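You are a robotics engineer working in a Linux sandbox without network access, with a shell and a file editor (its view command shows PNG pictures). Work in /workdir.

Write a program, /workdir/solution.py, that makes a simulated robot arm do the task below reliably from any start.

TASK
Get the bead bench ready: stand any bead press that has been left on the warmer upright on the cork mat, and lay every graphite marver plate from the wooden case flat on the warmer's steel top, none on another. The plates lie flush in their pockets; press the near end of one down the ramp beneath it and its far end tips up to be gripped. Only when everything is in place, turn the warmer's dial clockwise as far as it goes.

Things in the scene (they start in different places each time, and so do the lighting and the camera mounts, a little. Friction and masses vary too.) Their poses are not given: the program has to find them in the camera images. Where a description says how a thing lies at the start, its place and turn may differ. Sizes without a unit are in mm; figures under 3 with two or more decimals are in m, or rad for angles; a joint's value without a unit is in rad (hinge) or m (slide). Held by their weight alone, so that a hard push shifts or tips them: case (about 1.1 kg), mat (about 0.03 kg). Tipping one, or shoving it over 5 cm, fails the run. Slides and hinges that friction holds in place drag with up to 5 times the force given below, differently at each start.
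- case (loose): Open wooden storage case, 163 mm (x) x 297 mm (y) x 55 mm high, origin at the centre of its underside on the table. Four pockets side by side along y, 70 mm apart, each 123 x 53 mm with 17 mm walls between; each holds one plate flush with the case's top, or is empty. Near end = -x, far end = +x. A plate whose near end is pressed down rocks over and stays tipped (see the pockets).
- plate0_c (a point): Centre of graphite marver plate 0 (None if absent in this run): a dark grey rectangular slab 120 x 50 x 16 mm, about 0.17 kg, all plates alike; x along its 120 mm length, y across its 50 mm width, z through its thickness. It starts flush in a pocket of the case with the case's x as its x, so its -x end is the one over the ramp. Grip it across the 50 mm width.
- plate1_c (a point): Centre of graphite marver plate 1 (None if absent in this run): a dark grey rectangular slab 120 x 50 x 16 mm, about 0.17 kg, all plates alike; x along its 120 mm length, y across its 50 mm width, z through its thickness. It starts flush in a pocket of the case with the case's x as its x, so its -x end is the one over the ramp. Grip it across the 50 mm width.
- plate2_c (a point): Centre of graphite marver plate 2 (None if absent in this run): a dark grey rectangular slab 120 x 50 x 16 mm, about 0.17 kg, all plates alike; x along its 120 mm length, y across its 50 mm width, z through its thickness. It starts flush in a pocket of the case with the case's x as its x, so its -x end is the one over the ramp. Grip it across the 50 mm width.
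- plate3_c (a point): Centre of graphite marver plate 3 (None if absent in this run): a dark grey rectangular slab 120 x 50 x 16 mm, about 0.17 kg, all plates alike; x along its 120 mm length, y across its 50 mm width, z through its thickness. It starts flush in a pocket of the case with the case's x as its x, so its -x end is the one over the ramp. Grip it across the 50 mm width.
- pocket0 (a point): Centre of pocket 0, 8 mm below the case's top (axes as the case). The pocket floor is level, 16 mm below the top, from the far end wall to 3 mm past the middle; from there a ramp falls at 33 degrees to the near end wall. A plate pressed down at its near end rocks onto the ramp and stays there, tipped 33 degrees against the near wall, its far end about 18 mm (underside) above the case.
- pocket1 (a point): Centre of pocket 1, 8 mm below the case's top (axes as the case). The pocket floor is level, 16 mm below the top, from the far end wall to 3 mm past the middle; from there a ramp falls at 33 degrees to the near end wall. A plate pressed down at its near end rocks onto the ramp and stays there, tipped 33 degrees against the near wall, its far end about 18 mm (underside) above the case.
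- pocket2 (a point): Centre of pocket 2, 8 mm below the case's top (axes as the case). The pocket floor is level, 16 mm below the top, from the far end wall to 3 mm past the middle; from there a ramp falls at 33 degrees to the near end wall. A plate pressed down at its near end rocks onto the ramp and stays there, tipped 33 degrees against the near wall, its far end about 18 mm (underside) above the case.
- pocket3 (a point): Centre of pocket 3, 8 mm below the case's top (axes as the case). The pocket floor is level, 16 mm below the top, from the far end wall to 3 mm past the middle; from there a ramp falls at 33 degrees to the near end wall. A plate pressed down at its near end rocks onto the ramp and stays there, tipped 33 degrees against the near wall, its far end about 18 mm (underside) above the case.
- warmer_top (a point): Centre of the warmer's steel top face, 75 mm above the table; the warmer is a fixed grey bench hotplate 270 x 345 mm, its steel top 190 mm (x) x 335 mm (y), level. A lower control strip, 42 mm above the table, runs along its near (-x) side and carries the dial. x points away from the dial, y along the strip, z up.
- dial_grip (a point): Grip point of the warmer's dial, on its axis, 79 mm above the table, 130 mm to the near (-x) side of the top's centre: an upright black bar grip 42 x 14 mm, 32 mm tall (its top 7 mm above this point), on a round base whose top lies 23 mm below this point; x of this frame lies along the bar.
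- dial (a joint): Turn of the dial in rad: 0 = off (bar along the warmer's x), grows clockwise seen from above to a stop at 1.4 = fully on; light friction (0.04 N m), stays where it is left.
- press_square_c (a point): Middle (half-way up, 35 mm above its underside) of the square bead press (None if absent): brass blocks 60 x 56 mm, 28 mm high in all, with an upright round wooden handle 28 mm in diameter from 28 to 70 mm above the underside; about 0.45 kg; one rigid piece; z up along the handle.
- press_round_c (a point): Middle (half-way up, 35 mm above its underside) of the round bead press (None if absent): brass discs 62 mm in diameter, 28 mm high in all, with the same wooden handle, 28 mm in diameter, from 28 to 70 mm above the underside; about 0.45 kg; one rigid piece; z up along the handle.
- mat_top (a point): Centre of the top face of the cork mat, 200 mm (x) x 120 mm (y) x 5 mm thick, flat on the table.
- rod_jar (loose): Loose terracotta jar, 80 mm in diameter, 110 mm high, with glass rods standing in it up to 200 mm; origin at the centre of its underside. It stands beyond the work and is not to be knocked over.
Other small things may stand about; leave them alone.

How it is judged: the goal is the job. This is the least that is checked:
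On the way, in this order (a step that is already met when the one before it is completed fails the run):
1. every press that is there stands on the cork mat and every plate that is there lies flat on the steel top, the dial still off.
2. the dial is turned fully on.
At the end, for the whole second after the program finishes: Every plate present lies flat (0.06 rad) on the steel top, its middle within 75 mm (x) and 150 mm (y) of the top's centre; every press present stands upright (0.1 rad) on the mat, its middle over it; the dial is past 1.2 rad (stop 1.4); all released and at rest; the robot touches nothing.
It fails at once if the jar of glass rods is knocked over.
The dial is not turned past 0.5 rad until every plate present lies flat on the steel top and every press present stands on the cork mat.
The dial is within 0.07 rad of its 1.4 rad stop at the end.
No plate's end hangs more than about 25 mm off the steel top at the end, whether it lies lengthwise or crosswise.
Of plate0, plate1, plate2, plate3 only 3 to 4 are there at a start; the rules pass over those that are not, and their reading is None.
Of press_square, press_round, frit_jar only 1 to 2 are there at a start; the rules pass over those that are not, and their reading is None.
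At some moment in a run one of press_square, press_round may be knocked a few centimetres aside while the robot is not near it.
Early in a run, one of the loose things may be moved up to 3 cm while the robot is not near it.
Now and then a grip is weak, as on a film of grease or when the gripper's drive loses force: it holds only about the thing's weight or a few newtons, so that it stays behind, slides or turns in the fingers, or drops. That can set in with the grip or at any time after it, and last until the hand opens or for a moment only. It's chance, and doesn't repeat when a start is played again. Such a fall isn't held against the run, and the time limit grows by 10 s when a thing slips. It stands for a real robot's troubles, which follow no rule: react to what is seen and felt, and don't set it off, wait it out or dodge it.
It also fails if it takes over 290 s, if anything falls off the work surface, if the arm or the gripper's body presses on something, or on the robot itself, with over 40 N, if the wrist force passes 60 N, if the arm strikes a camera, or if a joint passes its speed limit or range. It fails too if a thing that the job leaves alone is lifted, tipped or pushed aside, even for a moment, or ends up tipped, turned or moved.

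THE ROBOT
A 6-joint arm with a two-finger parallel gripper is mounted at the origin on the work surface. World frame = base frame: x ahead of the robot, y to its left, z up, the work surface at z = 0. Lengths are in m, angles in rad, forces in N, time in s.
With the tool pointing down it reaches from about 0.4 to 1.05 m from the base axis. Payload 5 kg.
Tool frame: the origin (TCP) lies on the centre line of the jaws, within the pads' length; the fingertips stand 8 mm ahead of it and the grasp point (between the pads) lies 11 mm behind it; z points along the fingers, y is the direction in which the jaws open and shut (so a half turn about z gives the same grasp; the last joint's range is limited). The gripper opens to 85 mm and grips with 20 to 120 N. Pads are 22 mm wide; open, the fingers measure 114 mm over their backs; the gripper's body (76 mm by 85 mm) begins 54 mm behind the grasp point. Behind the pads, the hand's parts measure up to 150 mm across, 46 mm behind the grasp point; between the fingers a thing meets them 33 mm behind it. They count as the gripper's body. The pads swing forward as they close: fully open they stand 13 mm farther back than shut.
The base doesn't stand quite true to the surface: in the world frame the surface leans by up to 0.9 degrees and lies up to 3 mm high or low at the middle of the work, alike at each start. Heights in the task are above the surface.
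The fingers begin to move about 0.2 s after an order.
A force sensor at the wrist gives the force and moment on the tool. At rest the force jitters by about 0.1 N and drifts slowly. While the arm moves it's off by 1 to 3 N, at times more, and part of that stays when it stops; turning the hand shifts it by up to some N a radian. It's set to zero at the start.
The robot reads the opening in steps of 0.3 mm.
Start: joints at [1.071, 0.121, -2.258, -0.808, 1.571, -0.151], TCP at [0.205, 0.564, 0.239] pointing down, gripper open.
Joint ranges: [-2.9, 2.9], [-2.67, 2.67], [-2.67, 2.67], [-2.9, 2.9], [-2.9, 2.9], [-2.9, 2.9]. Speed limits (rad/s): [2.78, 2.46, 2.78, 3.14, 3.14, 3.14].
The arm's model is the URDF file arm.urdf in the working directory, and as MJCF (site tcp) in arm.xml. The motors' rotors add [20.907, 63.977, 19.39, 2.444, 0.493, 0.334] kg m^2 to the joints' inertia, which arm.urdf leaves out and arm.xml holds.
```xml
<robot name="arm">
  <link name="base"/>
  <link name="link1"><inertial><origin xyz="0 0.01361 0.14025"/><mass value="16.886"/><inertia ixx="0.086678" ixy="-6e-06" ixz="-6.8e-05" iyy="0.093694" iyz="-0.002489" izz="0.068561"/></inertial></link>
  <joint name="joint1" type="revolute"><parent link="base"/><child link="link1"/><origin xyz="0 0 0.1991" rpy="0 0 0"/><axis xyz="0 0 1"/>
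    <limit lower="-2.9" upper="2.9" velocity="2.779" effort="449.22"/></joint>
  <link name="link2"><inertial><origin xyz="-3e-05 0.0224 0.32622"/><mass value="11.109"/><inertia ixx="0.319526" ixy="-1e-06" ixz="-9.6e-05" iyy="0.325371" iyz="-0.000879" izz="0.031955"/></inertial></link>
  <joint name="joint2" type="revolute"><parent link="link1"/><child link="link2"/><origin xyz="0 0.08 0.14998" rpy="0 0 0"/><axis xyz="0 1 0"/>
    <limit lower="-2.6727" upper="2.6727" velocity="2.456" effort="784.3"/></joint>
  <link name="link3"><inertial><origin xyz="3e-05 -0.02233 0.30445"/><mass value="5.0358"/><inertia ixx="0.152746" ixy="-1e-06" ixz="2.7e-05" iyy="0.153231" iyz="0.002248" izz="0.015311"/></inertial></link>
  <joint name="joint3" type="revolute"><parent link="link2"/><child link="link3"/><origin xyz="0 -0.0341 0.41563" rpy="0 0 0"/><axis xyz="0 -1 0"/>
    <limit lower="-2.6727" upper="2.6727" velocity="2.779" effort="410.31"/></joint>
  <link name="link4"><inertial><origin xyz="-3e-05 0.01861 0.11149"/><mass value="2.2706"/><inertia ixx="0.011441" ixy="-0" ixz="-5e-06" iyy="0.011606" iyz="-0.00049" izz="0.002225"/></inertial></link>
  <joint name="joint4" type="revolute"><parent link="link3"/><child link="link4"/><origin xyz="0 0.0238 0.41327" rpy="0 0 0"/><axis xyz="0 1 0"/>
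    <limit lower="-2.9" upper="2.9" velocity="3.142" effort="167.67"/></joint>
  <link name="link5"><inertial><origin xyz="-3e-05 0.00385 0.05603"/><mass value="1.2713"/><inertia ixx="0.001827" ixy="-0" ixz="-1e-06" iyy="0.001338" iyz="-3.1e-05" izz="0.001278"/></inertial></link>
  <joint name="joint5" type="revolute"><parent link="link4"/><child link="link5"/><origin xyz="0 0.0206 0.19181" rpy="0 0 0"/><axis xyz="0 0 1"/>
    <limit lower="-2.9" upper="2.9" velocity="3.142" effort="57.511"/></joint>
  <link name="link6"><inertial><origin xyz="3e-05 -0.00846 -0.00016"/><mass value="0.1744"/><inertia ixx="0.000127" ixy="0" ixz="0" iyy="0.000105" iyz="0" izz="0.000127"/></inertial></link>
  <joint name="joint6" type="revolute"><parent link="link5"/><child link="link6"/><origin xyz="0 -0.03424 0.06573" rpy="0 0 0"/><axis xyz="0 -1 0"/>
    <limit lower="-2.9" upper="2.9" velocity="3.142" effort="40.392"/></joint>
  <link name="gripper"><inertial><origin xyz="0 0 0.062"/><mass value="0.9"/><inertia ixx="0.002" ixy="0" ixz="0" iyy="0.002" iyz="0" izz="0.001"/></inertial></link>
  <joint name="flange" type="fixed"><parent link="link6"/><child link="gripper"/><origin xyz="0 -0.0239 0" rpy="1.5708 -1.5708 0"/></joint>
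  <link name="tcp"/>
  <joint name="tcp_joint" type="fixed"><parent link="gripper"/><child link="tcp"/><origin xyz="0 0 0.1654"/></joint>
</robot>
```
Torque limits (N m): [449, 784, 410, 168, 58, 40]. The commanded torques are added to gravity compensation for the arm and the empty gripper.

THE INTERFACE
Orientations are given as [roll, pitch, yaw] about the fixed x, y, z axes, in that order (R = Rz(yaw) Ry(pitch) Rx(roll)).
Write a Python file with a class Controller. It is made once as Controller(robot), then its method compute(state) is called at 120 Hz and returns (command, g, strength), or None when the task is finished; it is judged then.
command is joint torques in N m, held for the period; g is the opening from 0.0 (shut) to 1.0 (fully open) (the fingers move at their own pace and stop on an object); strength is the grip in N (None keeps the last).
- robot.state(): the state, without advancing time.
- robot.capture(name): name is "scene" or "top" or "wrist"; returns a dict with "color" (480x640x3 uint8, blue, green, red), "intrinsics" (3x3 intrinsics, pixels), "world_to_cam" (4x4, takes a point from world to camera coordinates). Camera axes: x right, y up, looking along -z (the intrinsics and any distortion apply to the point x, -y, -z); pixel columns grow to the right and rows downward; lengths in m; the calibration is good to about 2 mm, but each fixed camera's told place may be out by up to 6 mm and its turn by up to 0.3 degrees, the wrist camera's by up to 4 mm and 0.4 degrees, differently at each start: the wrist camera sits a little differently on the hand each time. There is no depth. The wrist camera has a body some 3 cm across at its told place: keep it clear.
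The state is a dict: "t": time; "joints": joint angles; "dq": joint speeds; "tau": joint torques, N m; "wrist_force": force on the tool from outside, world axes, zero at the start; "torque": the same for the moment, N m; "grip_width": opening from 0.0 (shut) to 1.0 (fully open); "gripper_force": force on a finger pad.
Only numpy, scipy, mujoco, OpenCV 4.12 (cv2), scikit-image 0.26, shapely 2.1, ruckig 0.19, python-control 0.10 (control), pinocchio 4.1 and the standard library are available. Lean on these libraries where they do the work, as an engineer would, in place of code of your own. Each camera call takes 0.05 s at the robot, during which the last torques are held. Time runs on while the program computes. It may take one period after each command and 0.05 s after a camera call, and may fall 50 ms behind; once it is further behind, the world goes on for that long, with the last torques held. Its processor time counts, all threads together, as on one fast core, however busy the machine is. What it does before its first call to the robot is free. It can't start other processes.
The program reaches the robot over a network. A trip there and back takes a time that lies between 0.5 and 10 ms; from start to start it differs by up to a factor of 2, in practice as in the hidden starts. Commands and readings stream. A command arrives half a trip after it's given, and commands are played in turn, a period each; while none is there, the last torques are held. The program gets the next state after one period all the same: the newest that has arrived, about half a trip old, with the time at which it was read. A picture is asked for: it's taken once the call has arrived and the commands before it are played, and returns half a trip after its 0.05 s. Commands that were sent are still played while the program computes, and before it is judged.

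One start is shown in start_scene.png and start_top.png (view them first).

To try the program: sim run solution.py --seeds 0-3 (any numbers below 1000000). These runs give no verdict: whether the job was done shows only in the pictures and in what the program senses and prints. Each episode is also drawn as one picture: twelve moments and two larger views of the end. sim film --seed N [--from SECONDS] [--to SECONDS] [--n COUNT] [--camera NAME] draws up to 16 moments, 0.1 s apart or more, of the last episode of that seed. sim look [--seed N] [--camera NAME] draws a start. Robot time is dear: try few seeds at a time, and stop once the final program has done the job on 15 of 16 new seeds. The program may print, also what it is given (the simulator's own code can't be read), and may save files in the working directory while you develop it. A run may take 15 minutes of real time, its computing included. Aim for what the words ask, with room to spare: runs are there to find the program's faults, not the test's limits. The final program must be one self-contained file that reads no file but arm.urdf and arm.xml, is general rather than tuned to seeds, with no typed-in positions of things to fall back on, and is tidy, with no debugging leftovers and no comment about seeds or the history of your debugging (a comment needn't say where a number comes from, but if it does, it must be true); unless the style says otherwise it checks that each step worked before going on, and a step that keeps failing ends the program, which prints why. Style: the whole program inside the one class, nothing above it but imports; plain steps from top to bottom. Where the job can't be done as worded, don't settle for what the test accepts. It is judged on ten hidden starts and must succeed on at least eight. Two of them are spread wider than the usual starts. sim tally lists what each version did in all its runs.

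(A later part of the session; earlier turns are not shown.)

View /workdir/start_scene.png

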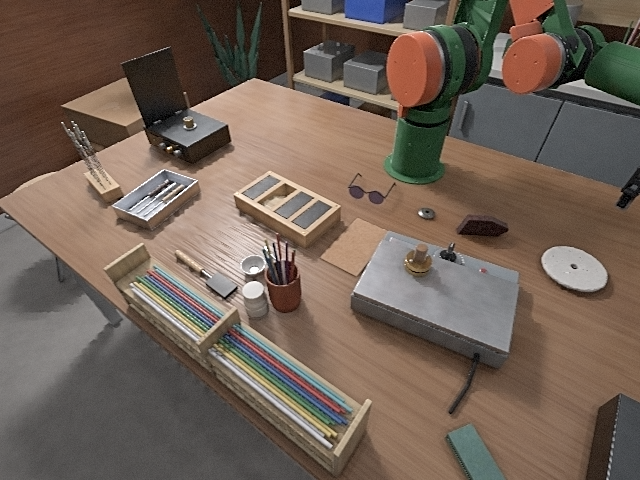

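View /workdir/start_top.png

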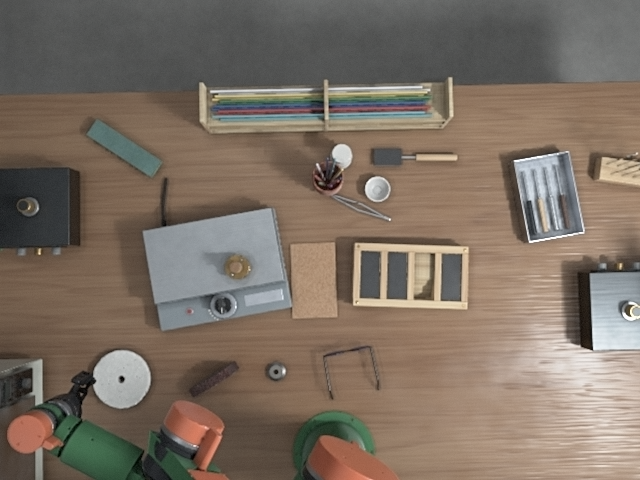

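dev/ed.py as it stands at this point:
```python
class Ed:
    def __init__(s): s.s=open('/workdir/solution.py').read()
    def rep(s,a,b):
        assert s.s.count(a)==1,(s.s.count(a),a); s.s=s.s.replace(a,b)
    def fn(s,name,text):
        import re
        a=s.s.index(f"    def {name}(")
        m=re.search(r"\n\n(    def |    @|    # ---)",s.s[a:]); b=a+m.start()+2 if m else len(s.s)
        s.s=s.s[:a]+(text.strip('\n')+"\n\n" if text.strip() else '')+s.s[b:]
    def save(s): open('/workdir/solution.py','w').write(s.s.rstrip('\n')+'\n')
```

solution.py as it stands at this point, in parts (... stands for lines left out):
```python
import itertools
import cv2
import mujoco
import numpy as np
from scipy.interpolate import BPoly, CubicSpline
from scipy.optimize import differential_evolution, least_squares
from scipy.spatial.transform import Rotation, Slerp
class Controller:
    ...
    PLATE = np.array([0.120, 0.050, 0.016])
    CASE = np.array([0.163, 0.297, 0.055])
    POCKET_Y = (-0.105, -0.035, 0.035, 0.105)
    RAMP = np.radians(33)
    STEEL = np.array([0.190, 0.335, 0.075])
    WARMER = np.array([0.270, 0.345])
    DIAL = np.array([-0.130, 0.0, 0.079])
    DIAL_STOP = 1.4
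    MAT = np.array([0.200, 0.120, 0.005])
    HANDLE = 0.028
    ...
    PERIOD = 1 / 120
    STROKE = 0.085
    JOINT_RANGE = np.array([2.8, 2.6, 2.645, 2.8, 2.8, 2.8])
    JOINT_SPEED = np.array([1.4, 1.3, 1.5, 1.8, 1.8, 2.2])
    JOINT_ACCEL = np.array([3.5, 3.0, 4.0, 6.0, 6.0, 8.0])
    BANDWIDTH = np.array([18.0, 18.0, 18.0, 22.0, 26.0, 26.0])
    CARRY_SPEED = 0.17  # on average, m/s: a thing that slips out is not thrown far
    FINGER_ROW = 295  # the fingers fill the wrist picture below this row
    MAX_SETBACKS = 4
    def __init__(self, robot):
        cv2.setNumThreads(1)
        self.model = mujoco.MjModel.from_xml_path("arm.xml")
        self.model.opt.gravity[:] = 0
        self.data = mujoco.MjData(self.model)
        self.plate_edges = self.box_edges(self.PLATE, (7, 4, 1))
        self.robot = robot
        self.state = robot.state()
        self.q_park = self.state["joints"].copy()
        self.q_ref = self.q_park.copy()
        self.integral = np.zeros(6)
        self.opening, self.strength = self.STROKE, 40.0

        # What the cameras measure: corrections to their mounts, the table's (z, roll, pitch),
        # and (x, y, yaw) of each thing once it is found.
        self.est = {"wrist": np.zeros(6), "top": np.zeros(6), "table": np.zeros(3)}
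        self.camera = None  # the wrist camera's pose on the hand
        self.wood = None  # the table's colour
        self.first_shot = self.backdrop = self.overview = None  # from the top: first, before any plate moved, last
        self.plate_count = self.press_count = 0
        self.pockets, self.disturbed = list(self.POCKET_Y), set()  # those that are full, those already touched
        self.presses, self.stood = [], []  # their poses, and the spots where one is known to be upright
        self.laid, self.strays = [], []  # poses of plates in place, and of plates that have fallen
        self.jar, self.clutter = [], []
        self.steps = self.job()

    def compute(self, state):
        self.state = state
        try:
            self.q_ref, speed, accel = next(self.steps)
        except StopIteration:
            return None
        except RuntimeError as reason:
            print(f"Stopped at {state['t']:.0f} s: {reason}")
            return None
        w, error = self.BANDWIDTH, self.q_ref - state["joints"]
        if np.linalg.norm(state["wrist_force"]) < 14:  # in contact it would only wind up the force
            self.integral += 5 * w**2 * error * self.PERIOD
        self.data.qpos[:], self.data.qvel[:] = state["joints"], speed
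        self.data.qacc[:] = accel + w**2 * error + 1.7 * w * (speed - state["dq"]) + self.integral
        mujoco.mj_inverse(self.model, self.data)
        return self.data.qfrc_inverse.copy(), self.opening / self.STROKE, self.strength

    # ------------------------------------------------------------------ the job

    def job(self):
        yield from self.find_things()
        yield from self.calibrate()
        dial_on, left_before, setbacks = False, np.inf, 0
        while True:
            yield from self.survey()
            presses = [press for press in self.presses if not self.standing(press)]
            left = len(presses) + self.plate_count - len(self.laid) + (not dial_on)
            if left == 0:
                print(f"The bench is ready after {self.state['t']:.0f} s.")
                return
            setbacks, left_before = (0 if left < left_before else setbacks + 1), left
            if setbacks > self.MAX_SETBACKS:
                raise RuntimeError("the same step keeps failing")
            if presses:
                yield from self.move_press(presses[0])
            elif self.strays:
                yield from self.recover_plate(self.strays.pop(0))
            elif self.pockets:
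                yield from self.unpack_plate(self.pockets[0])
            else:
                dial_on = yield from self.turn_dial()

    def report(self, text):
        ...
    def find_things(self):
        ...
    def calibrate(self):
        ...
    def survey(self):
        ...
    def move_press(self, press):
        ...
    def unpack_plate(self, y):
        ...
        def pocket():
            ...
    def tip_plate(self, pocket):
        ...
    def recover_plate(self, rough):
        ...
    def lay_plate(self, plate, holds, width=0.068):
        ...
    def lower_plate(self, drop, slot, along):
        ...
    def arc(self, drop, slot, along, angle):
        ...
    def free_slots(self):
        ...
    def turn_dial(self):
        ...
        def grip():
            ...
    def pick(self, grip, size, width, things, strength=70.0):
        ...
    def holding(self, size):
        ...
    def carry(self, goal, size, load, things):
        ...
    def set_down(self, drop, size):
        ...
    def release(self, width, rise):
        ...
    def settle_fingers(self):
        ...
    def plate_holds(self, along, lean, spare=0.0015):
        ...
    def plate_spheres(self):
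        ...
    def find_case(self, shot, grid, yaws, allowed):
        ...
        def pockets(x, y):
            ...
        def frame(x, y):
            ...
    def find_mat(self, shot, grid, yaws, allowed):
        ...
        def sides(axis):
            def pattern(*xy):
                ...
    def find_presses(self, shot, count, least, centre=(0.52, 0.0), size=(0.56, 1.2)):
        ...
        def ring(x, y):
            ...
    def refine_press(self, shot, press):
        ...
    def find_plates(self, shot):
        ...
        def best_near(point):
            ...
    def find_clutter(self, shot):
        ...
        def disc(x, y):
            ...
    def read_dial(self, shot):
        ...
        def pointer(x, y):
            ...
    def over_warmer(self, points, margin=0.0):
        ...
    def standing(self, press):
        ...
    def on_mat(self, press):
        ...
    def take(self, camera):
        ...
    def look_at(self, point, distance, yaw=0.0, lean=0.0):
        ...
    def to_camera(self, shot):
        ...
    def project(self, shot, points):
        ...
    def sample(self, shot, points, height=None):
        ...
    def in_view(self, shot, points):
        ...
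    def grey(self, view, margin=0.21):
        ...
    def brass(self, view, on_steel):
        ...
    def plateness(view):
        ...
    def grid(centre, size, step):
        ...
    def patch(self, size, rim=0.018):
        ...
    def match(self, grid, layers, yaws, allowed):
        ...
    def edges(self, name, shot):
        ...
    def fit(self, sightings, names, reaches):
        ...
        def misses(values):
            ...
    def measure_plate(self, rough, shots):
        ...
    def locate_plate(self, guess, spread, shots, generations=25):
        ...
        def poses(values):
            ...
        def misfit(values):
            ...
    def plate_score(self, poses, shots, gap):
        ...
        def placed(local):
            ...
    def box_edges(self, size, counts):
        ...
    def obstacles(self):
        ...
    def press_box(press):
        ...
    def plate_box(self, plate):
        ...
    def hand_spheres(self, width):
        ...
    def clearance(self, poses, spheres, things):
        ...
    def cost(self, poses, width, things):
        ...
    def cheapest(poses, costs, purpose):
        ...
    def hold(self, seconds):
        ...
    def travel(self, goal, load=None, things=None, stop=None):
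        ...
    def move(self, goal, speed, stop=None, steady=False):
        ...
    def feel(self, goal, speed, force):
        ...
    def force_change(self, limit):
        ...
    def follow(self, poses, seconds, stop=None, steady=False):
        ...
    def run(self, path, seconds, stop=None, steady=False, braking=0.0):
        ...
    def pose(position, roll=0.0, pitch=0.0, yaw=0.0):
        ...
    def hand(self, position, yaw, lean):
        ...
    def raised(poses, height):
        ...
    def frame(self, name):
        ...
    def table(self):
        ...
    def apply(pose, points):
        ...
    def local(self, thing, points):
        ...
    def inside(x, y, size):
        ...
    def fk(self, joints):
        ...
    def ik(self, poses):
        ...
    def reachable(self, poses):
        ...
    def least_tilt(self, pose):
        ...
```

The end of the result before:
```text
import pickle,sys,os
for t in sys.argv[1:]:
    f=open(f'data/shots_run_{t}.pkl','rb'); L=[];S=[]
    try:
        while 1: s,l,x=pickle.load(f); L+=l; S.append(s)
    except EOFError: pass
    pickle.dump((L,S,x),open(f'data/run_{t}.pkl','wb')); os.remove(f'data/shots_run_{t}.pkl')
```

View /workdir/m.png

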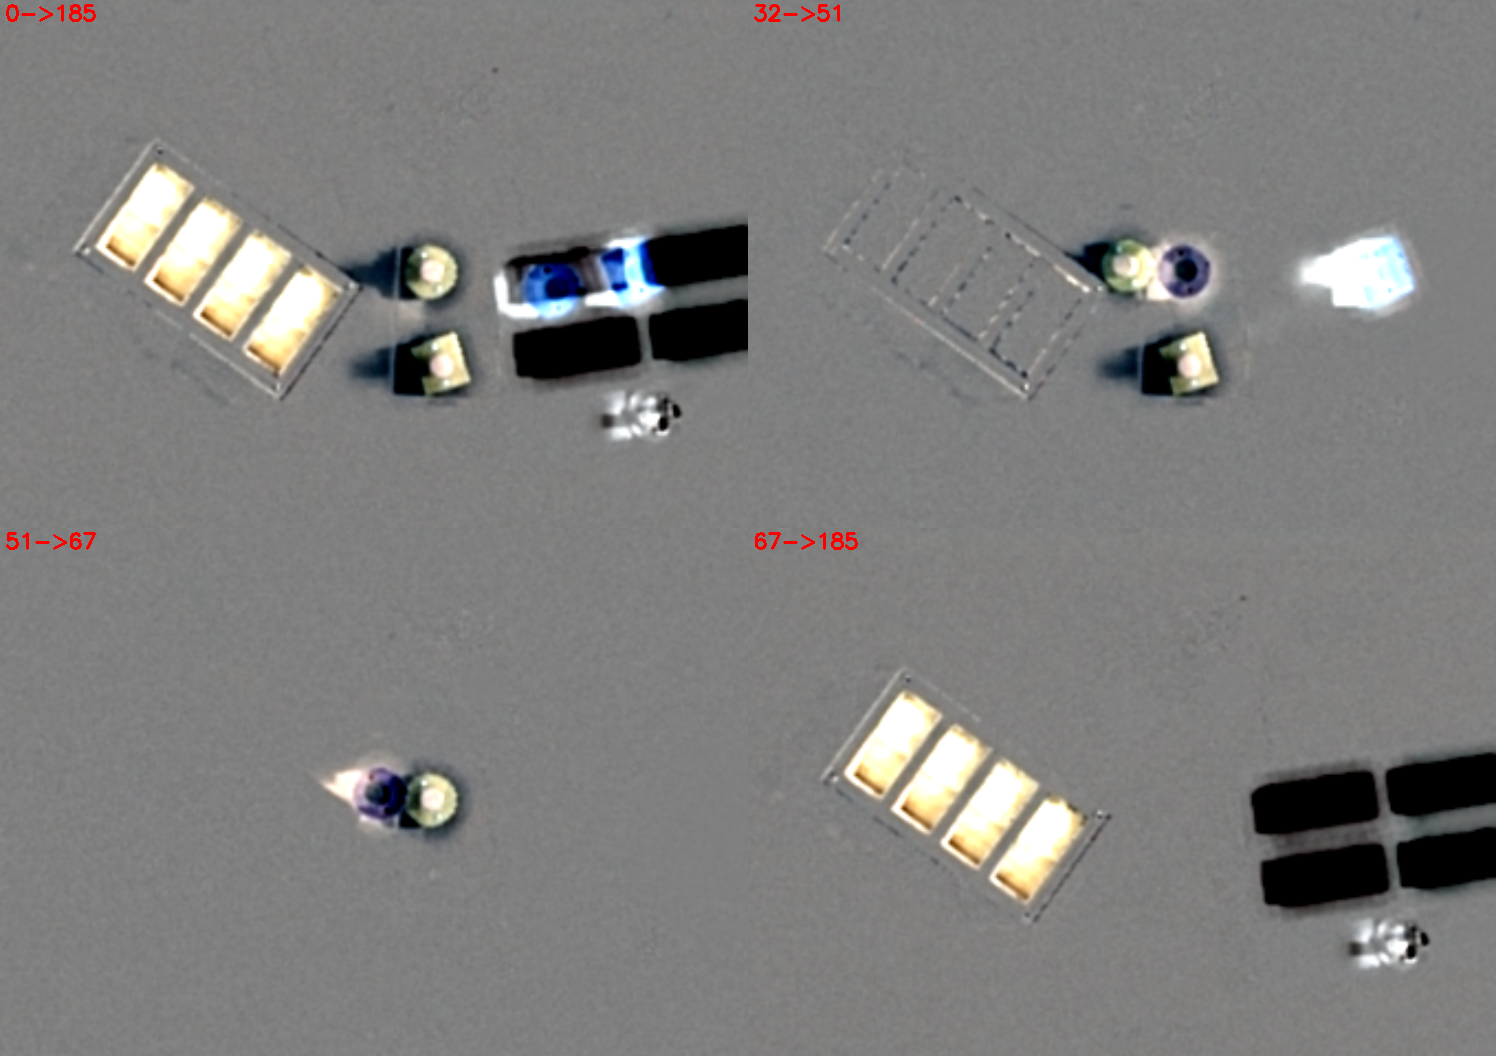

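```bash
cd /workdir && python - <<'EOF'
import sys; sys.path.insert(0,'dev')
from ed import Ed
e=Ed()
e.rep('''        self.first_shot = self.backdrop = self.overview = None  # from the top: first, before any plate moved, last
        self.plate_count = self.press_count = 0
        self.pockets, self.disturbed = list(self.POCKET_Y), set()  # those that are full, those already touched
        self.presses, self.stood = [], []  # their poses, and the spots where one is known to be upright
        self.laid, self.strays = [], []  # poses of plates in place, and of plates that have fallen
        self.jar, self.clutter = [], []
''','''        self.first_shot = self.overview = None  # the first and the newest picture from the top
        self.backdrop = None  # the newest one with all plates still in the case
        self.plate_count = self.press_count = 0
        self.pockets = list(self.POCKET_Y)  # those that hold a plate
        self.disturbed = set()  # pockets whose plate may no longer lie flush
        self.presses, self.stood = [], []  # their poses, and the spots where one is known to be upright
        self.laid, self.strays = [], []  # poses of plates in place, and of plates that have fallen
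        self.jar, self.clutter = [], []  # obstacles
''')
e.rep('''    def job(self):
''','''    def job(self):
        """Look, do the next thing that is still undone, and look again, until nothing is left."""
''')
e.rep('''    def compute(self, state):
''','''    def compute(self, state):
        """Track the steps' next joint reference with computed torque."""
''')
e.rep('''                raise RuntimeError("the same step keeps failing")''','''                raise RuntimeError(f"the same step has failed {setbacks} times running")''')
e.save()
EOF
awk 'length>120' solution.py; python -c "import ast;ast.parse(open('solution.py').read())"; grep -n "print\|report(" solution.py
cat > dev/val.sh <<'EOF'
cd /workdir
printf '%s\n' "$@" | xargs -P 4 -I{} sh -c 'sim run solution.py --seeds {} > data/val_{}.txt 2>&1'
for s in "$@"; do cat data/val_$s.txt; done; sim tally | tail -2
EOF
bash dev/val.sh 100 101 102 103
```

```text
78:            print(f"Stopped at {state['t']:.0f} s: {reason}")
100:                print(f"The bench is ready after {self.state['t']:.0f} s.")
114:    def report(self, text):
115:        print(f"{self.state['t']:.1f} s: {text}")
139:        self.report(f"{self.plate_count} plates and {self.press_count} presses")
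158:            self.report("the pictures disagree; calibrating again")
187:            self.report("the press is not where it was")
221:            self.report("missed the press's handle")
230:            self.report("the press slipped out")
232:            self.report("stood a press on the mat")
256:                self.report("a plate lies askew in its pocket")
261:        self.report("the plate does not stay tipped")
281:        self.report("recovering a fallen plate")
287:            self.report("the fallen plate cannot be made out")
297:            self.report("the plate fell flat on the steel top and stays there")
321:            self.report("there is no room for the hand to move the plate")
327:            self.report("missed the plate")
341:            self.report("the plate slipped out")
343:            self.report("laid a plate on the steel top")
361:            self.report("the plate hangs low in the fingers")
397:            self.report("missed the dial")
403:            self.report("a press has left the mat; the dial stays as it is")
418:        self.report(f"turned the dial to {min(angle, seen):.2f} rad, " + ("against" if stopped else "short of")
seed 100: ran (150.14 s, 3.21 s of it while the program computed)
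  peaks (forces smoothed over 0.04 s; joint_speed as a share of its limit): {'wrist_N': 12.21, 'joint_speed': 0.7}
  printed:
    0.2 s: 4 plates and 1 presses
    26.1 s: stood a press on the mat
    57.9 s: laid a plate on the steel top
    82.0 s: laid a plate on the steel top
    107.1 s: laid a plate on the steel top
    130.3 s: laid a plate on the steel top
    146.5 s: turned the dial to 1.40 rad, against its stop
    The bench is ready after 148 s.
seed 100 drawn, picture: /workdir/pics/film_74_100.png
1 run
seed 101: ran (120.36 s, 2.73 s of it while the program computed)
  peaks (forces smoothed over 0.04 s; joint_speed as a share of its limit): {'wrist_N': 29.85, 'joint_speed': 0.7}
  printed:
    0.2 s: 3 plates and 0 presses
    34.6 s: laid a plate on the steel top
    51.4 s: the plate slipped out
    69.9 s: laid a plate on the steel top
    94.7 s: laid a plate on the steel top
    114.5 s: turned the dial to 1.40 rad, against its stop
    The bench is ready after 119 s.
seed 101 drawn, picture: /workdir/pics/film_75_101.png
1 run
seed 102: ran (106.74 s, 2.66 s of it while the program computed)
  peaks (forces smoothed over 0.04 s; joint_speed as a share of its limit): {'wrist_N': 8.47, 'joint_speed': 0.7}
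  printed:
    0.2 s: 3 plates and 0 presses
    37.9 s: laid a plate on the steel top
    62.9 s: laid a plate on the steel top
    88.1 s: laid a plate on the steel top
    103.1 s: turned the dial to 1.40 rad, against its stop
    The bench is ready after 105 s.
seed 102 drawn, picture: /workdir/pics/film_73_102.png
1 run
seed 103: refused: no start without overlap in 40 draws; the last: tweezers (tweezers_c1) and rod_jar (rod_jar_c0) overlap by 5.0 mm
0 of 1 succeeded; prints shown for 0 of 1 runs
version 25, dev/r_44.py: 1 runs, on seeds 44; peak wrist force 24 N, highest fall 0 mm, largest shift of a thing to be left alone 2 mm
version 26, solution.py as it stands: 3 runs, on seeds 100-102; peak wrist force 30 N, highest fall 0 mm, largest shift of a thing to be left alone 0 mm
```

View /workdir/pics/film_74_100.png

View /workdir/pics/film_75_101.png

View /workdir/pics/film_73_102.png

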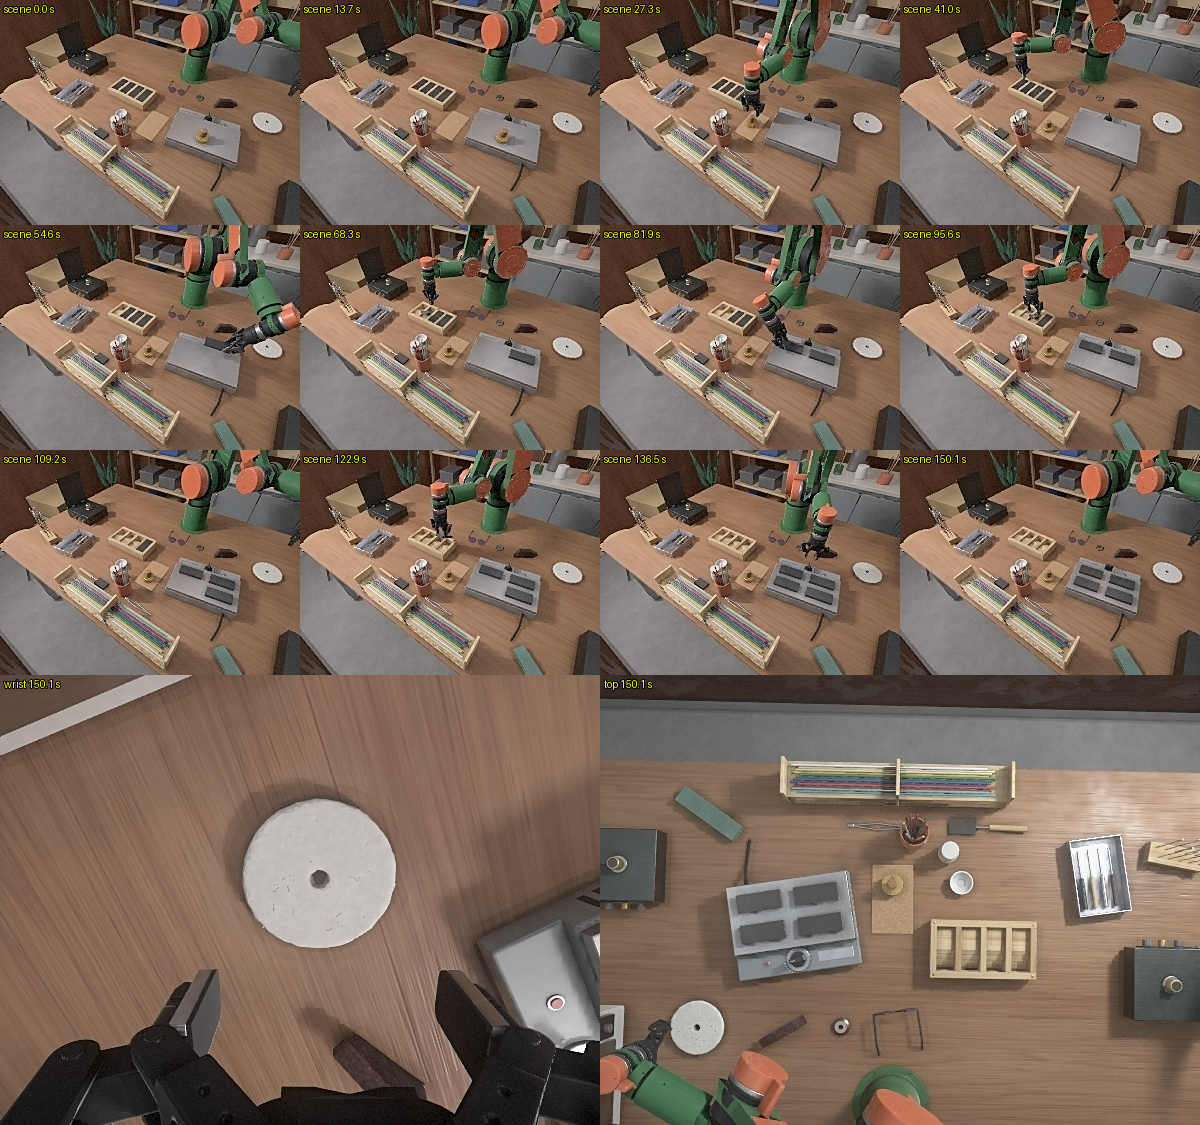

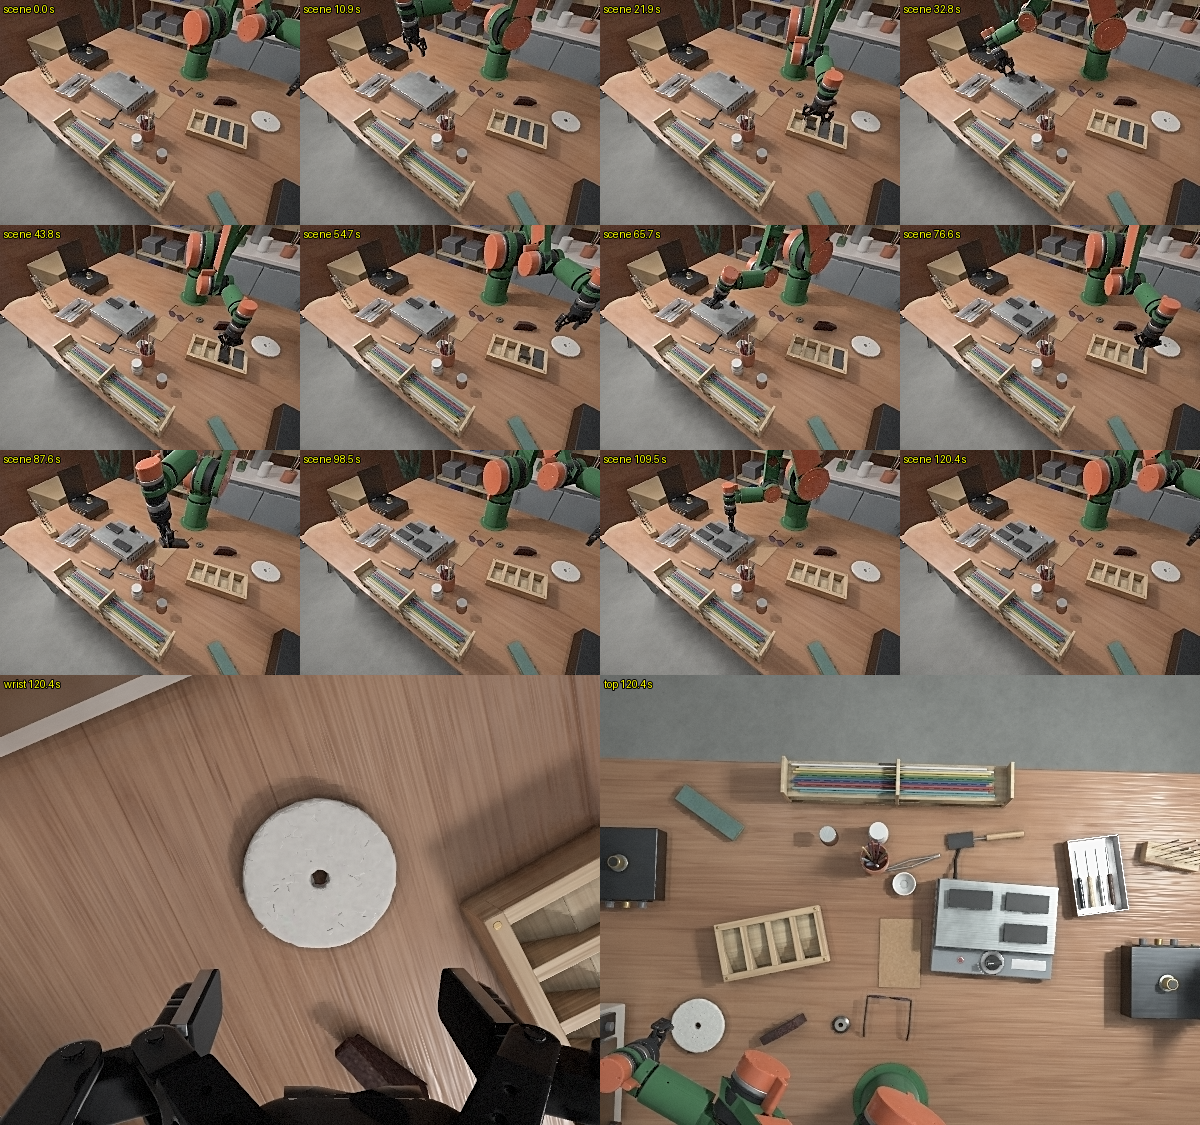

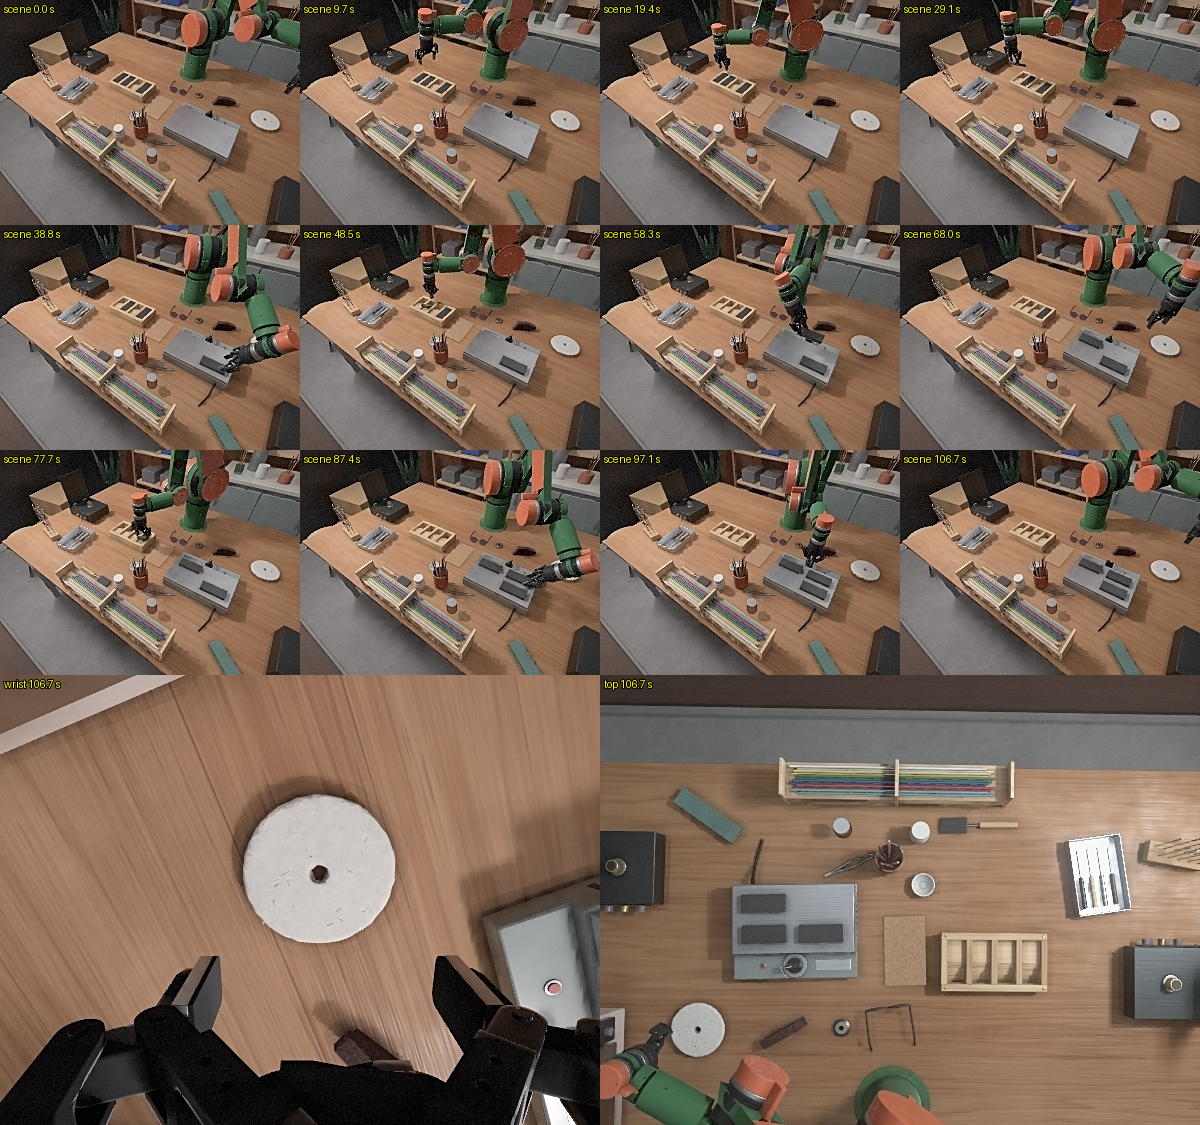

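```bash
cd /workdir && bash dev/val.sh 104 105 106 107
```

```text
seed 104: ran (143.72 s, 3.1 s of it while the program computed)
  peaks (forces smoothed over 0.04 s; joint_speed as a share of its limit): {'wrist_N': 26.42, 'joint_speed': 0.7}
  printed:
    0.2 s: 3 plates and 1 presses
    28.0 s: stood a press on the mat
    44.1 s: stood a press on the mat
    68.0 s: laid a plate on the steel top
    93.7 s: laid a plate on the steel top
    118.1 s: laid a plate on the steel top
    138.0 s: turned the dial to 1.40 rad, against its stop
    The bench is ready after 142 s.
seed 104 drawn, picture: /workdir/pics/film_77_104.png
1 run
seed 105: ran (112.92 s, 2.45 s of it while the program computed)
  peaks (forces smoothed over 0.04 s; joint_speed as a share of its limit): {'wrist_N': 10.1, 'joint_speed': 0.7}
  printed:
    0.2 s: 3 plates and 1 presses
    26.7 s: stood a press on the mat
    53.5 s: laid a plate on the steel top
    83.7 s: laid a plate on the steel top
    109.4 s: laid a plate on the steel top
    Stopped at 112 s: the case is not in sight
seed 105 drawn, picture: /workdir/pics/film_78_105.png
1 run
seed 106: ran (138.79 s, 2.77 s of it while the program computed)
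  peaks (forces smoothed over 0.04 s; joint_speed as a share of its limit): {'wrist_N': 10.39, 'joint_speed': 0.7}
  printed:
    0.2 s: 4 plates and 1 presses
    27.8 s: stood a press on the mat
    51.7 s: laid a plate on the steel top
    83.2 s: laid a plate on the steel top
    107.5 s: laid a plate on the steel top
    133.5 s: laid a plate on the steel top
    Stopped at 137 s: the case is not in sight
seed 106 drawn, picture: /workdir/pics/film_80_106.png
1 run
seed 107: ran (161.44 s, 3.72 s of it while the program computed)
  peaks (forces smoothed over 0.04 s; joint_speed as a share of its limit): {'wrist_N': 10.97, 'joint_speed': 0.7}
  printed:
    0.2 s: 3 plates and 2 presses
    27.6 s: stood a press on the mat
    46.8 s: stood a press on the mat
    70.6 s: laid a plate on the steel top
    88.3 s: stood a press on the mat
    111.0 s: laid a plate on the steel top
    135.6 s: laid a plate on the steel top
    155.6 s: turned the dial to 1.40 rad, against its stop
    The bench is ready after 160 s.
seed 107 drawn, picture: /workdir/pics/film_79_107.png
1 run
version 25, dev/r_44.py: 1 runs, on seeds 44; peak wrist force 24 N, highest fall 0 mm, largest shift of a thing to be left alone 2 mm
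version 26, solution.py as it stands: 7 runs, on seeds 100-102,104-107; peak wrist force 30 N, highest fall 1 mm, largest shift of a thing to be left alone 0 mm
```

View /workdir/pics/film_78_105.png

View /workdir/pics/film_80_106.png

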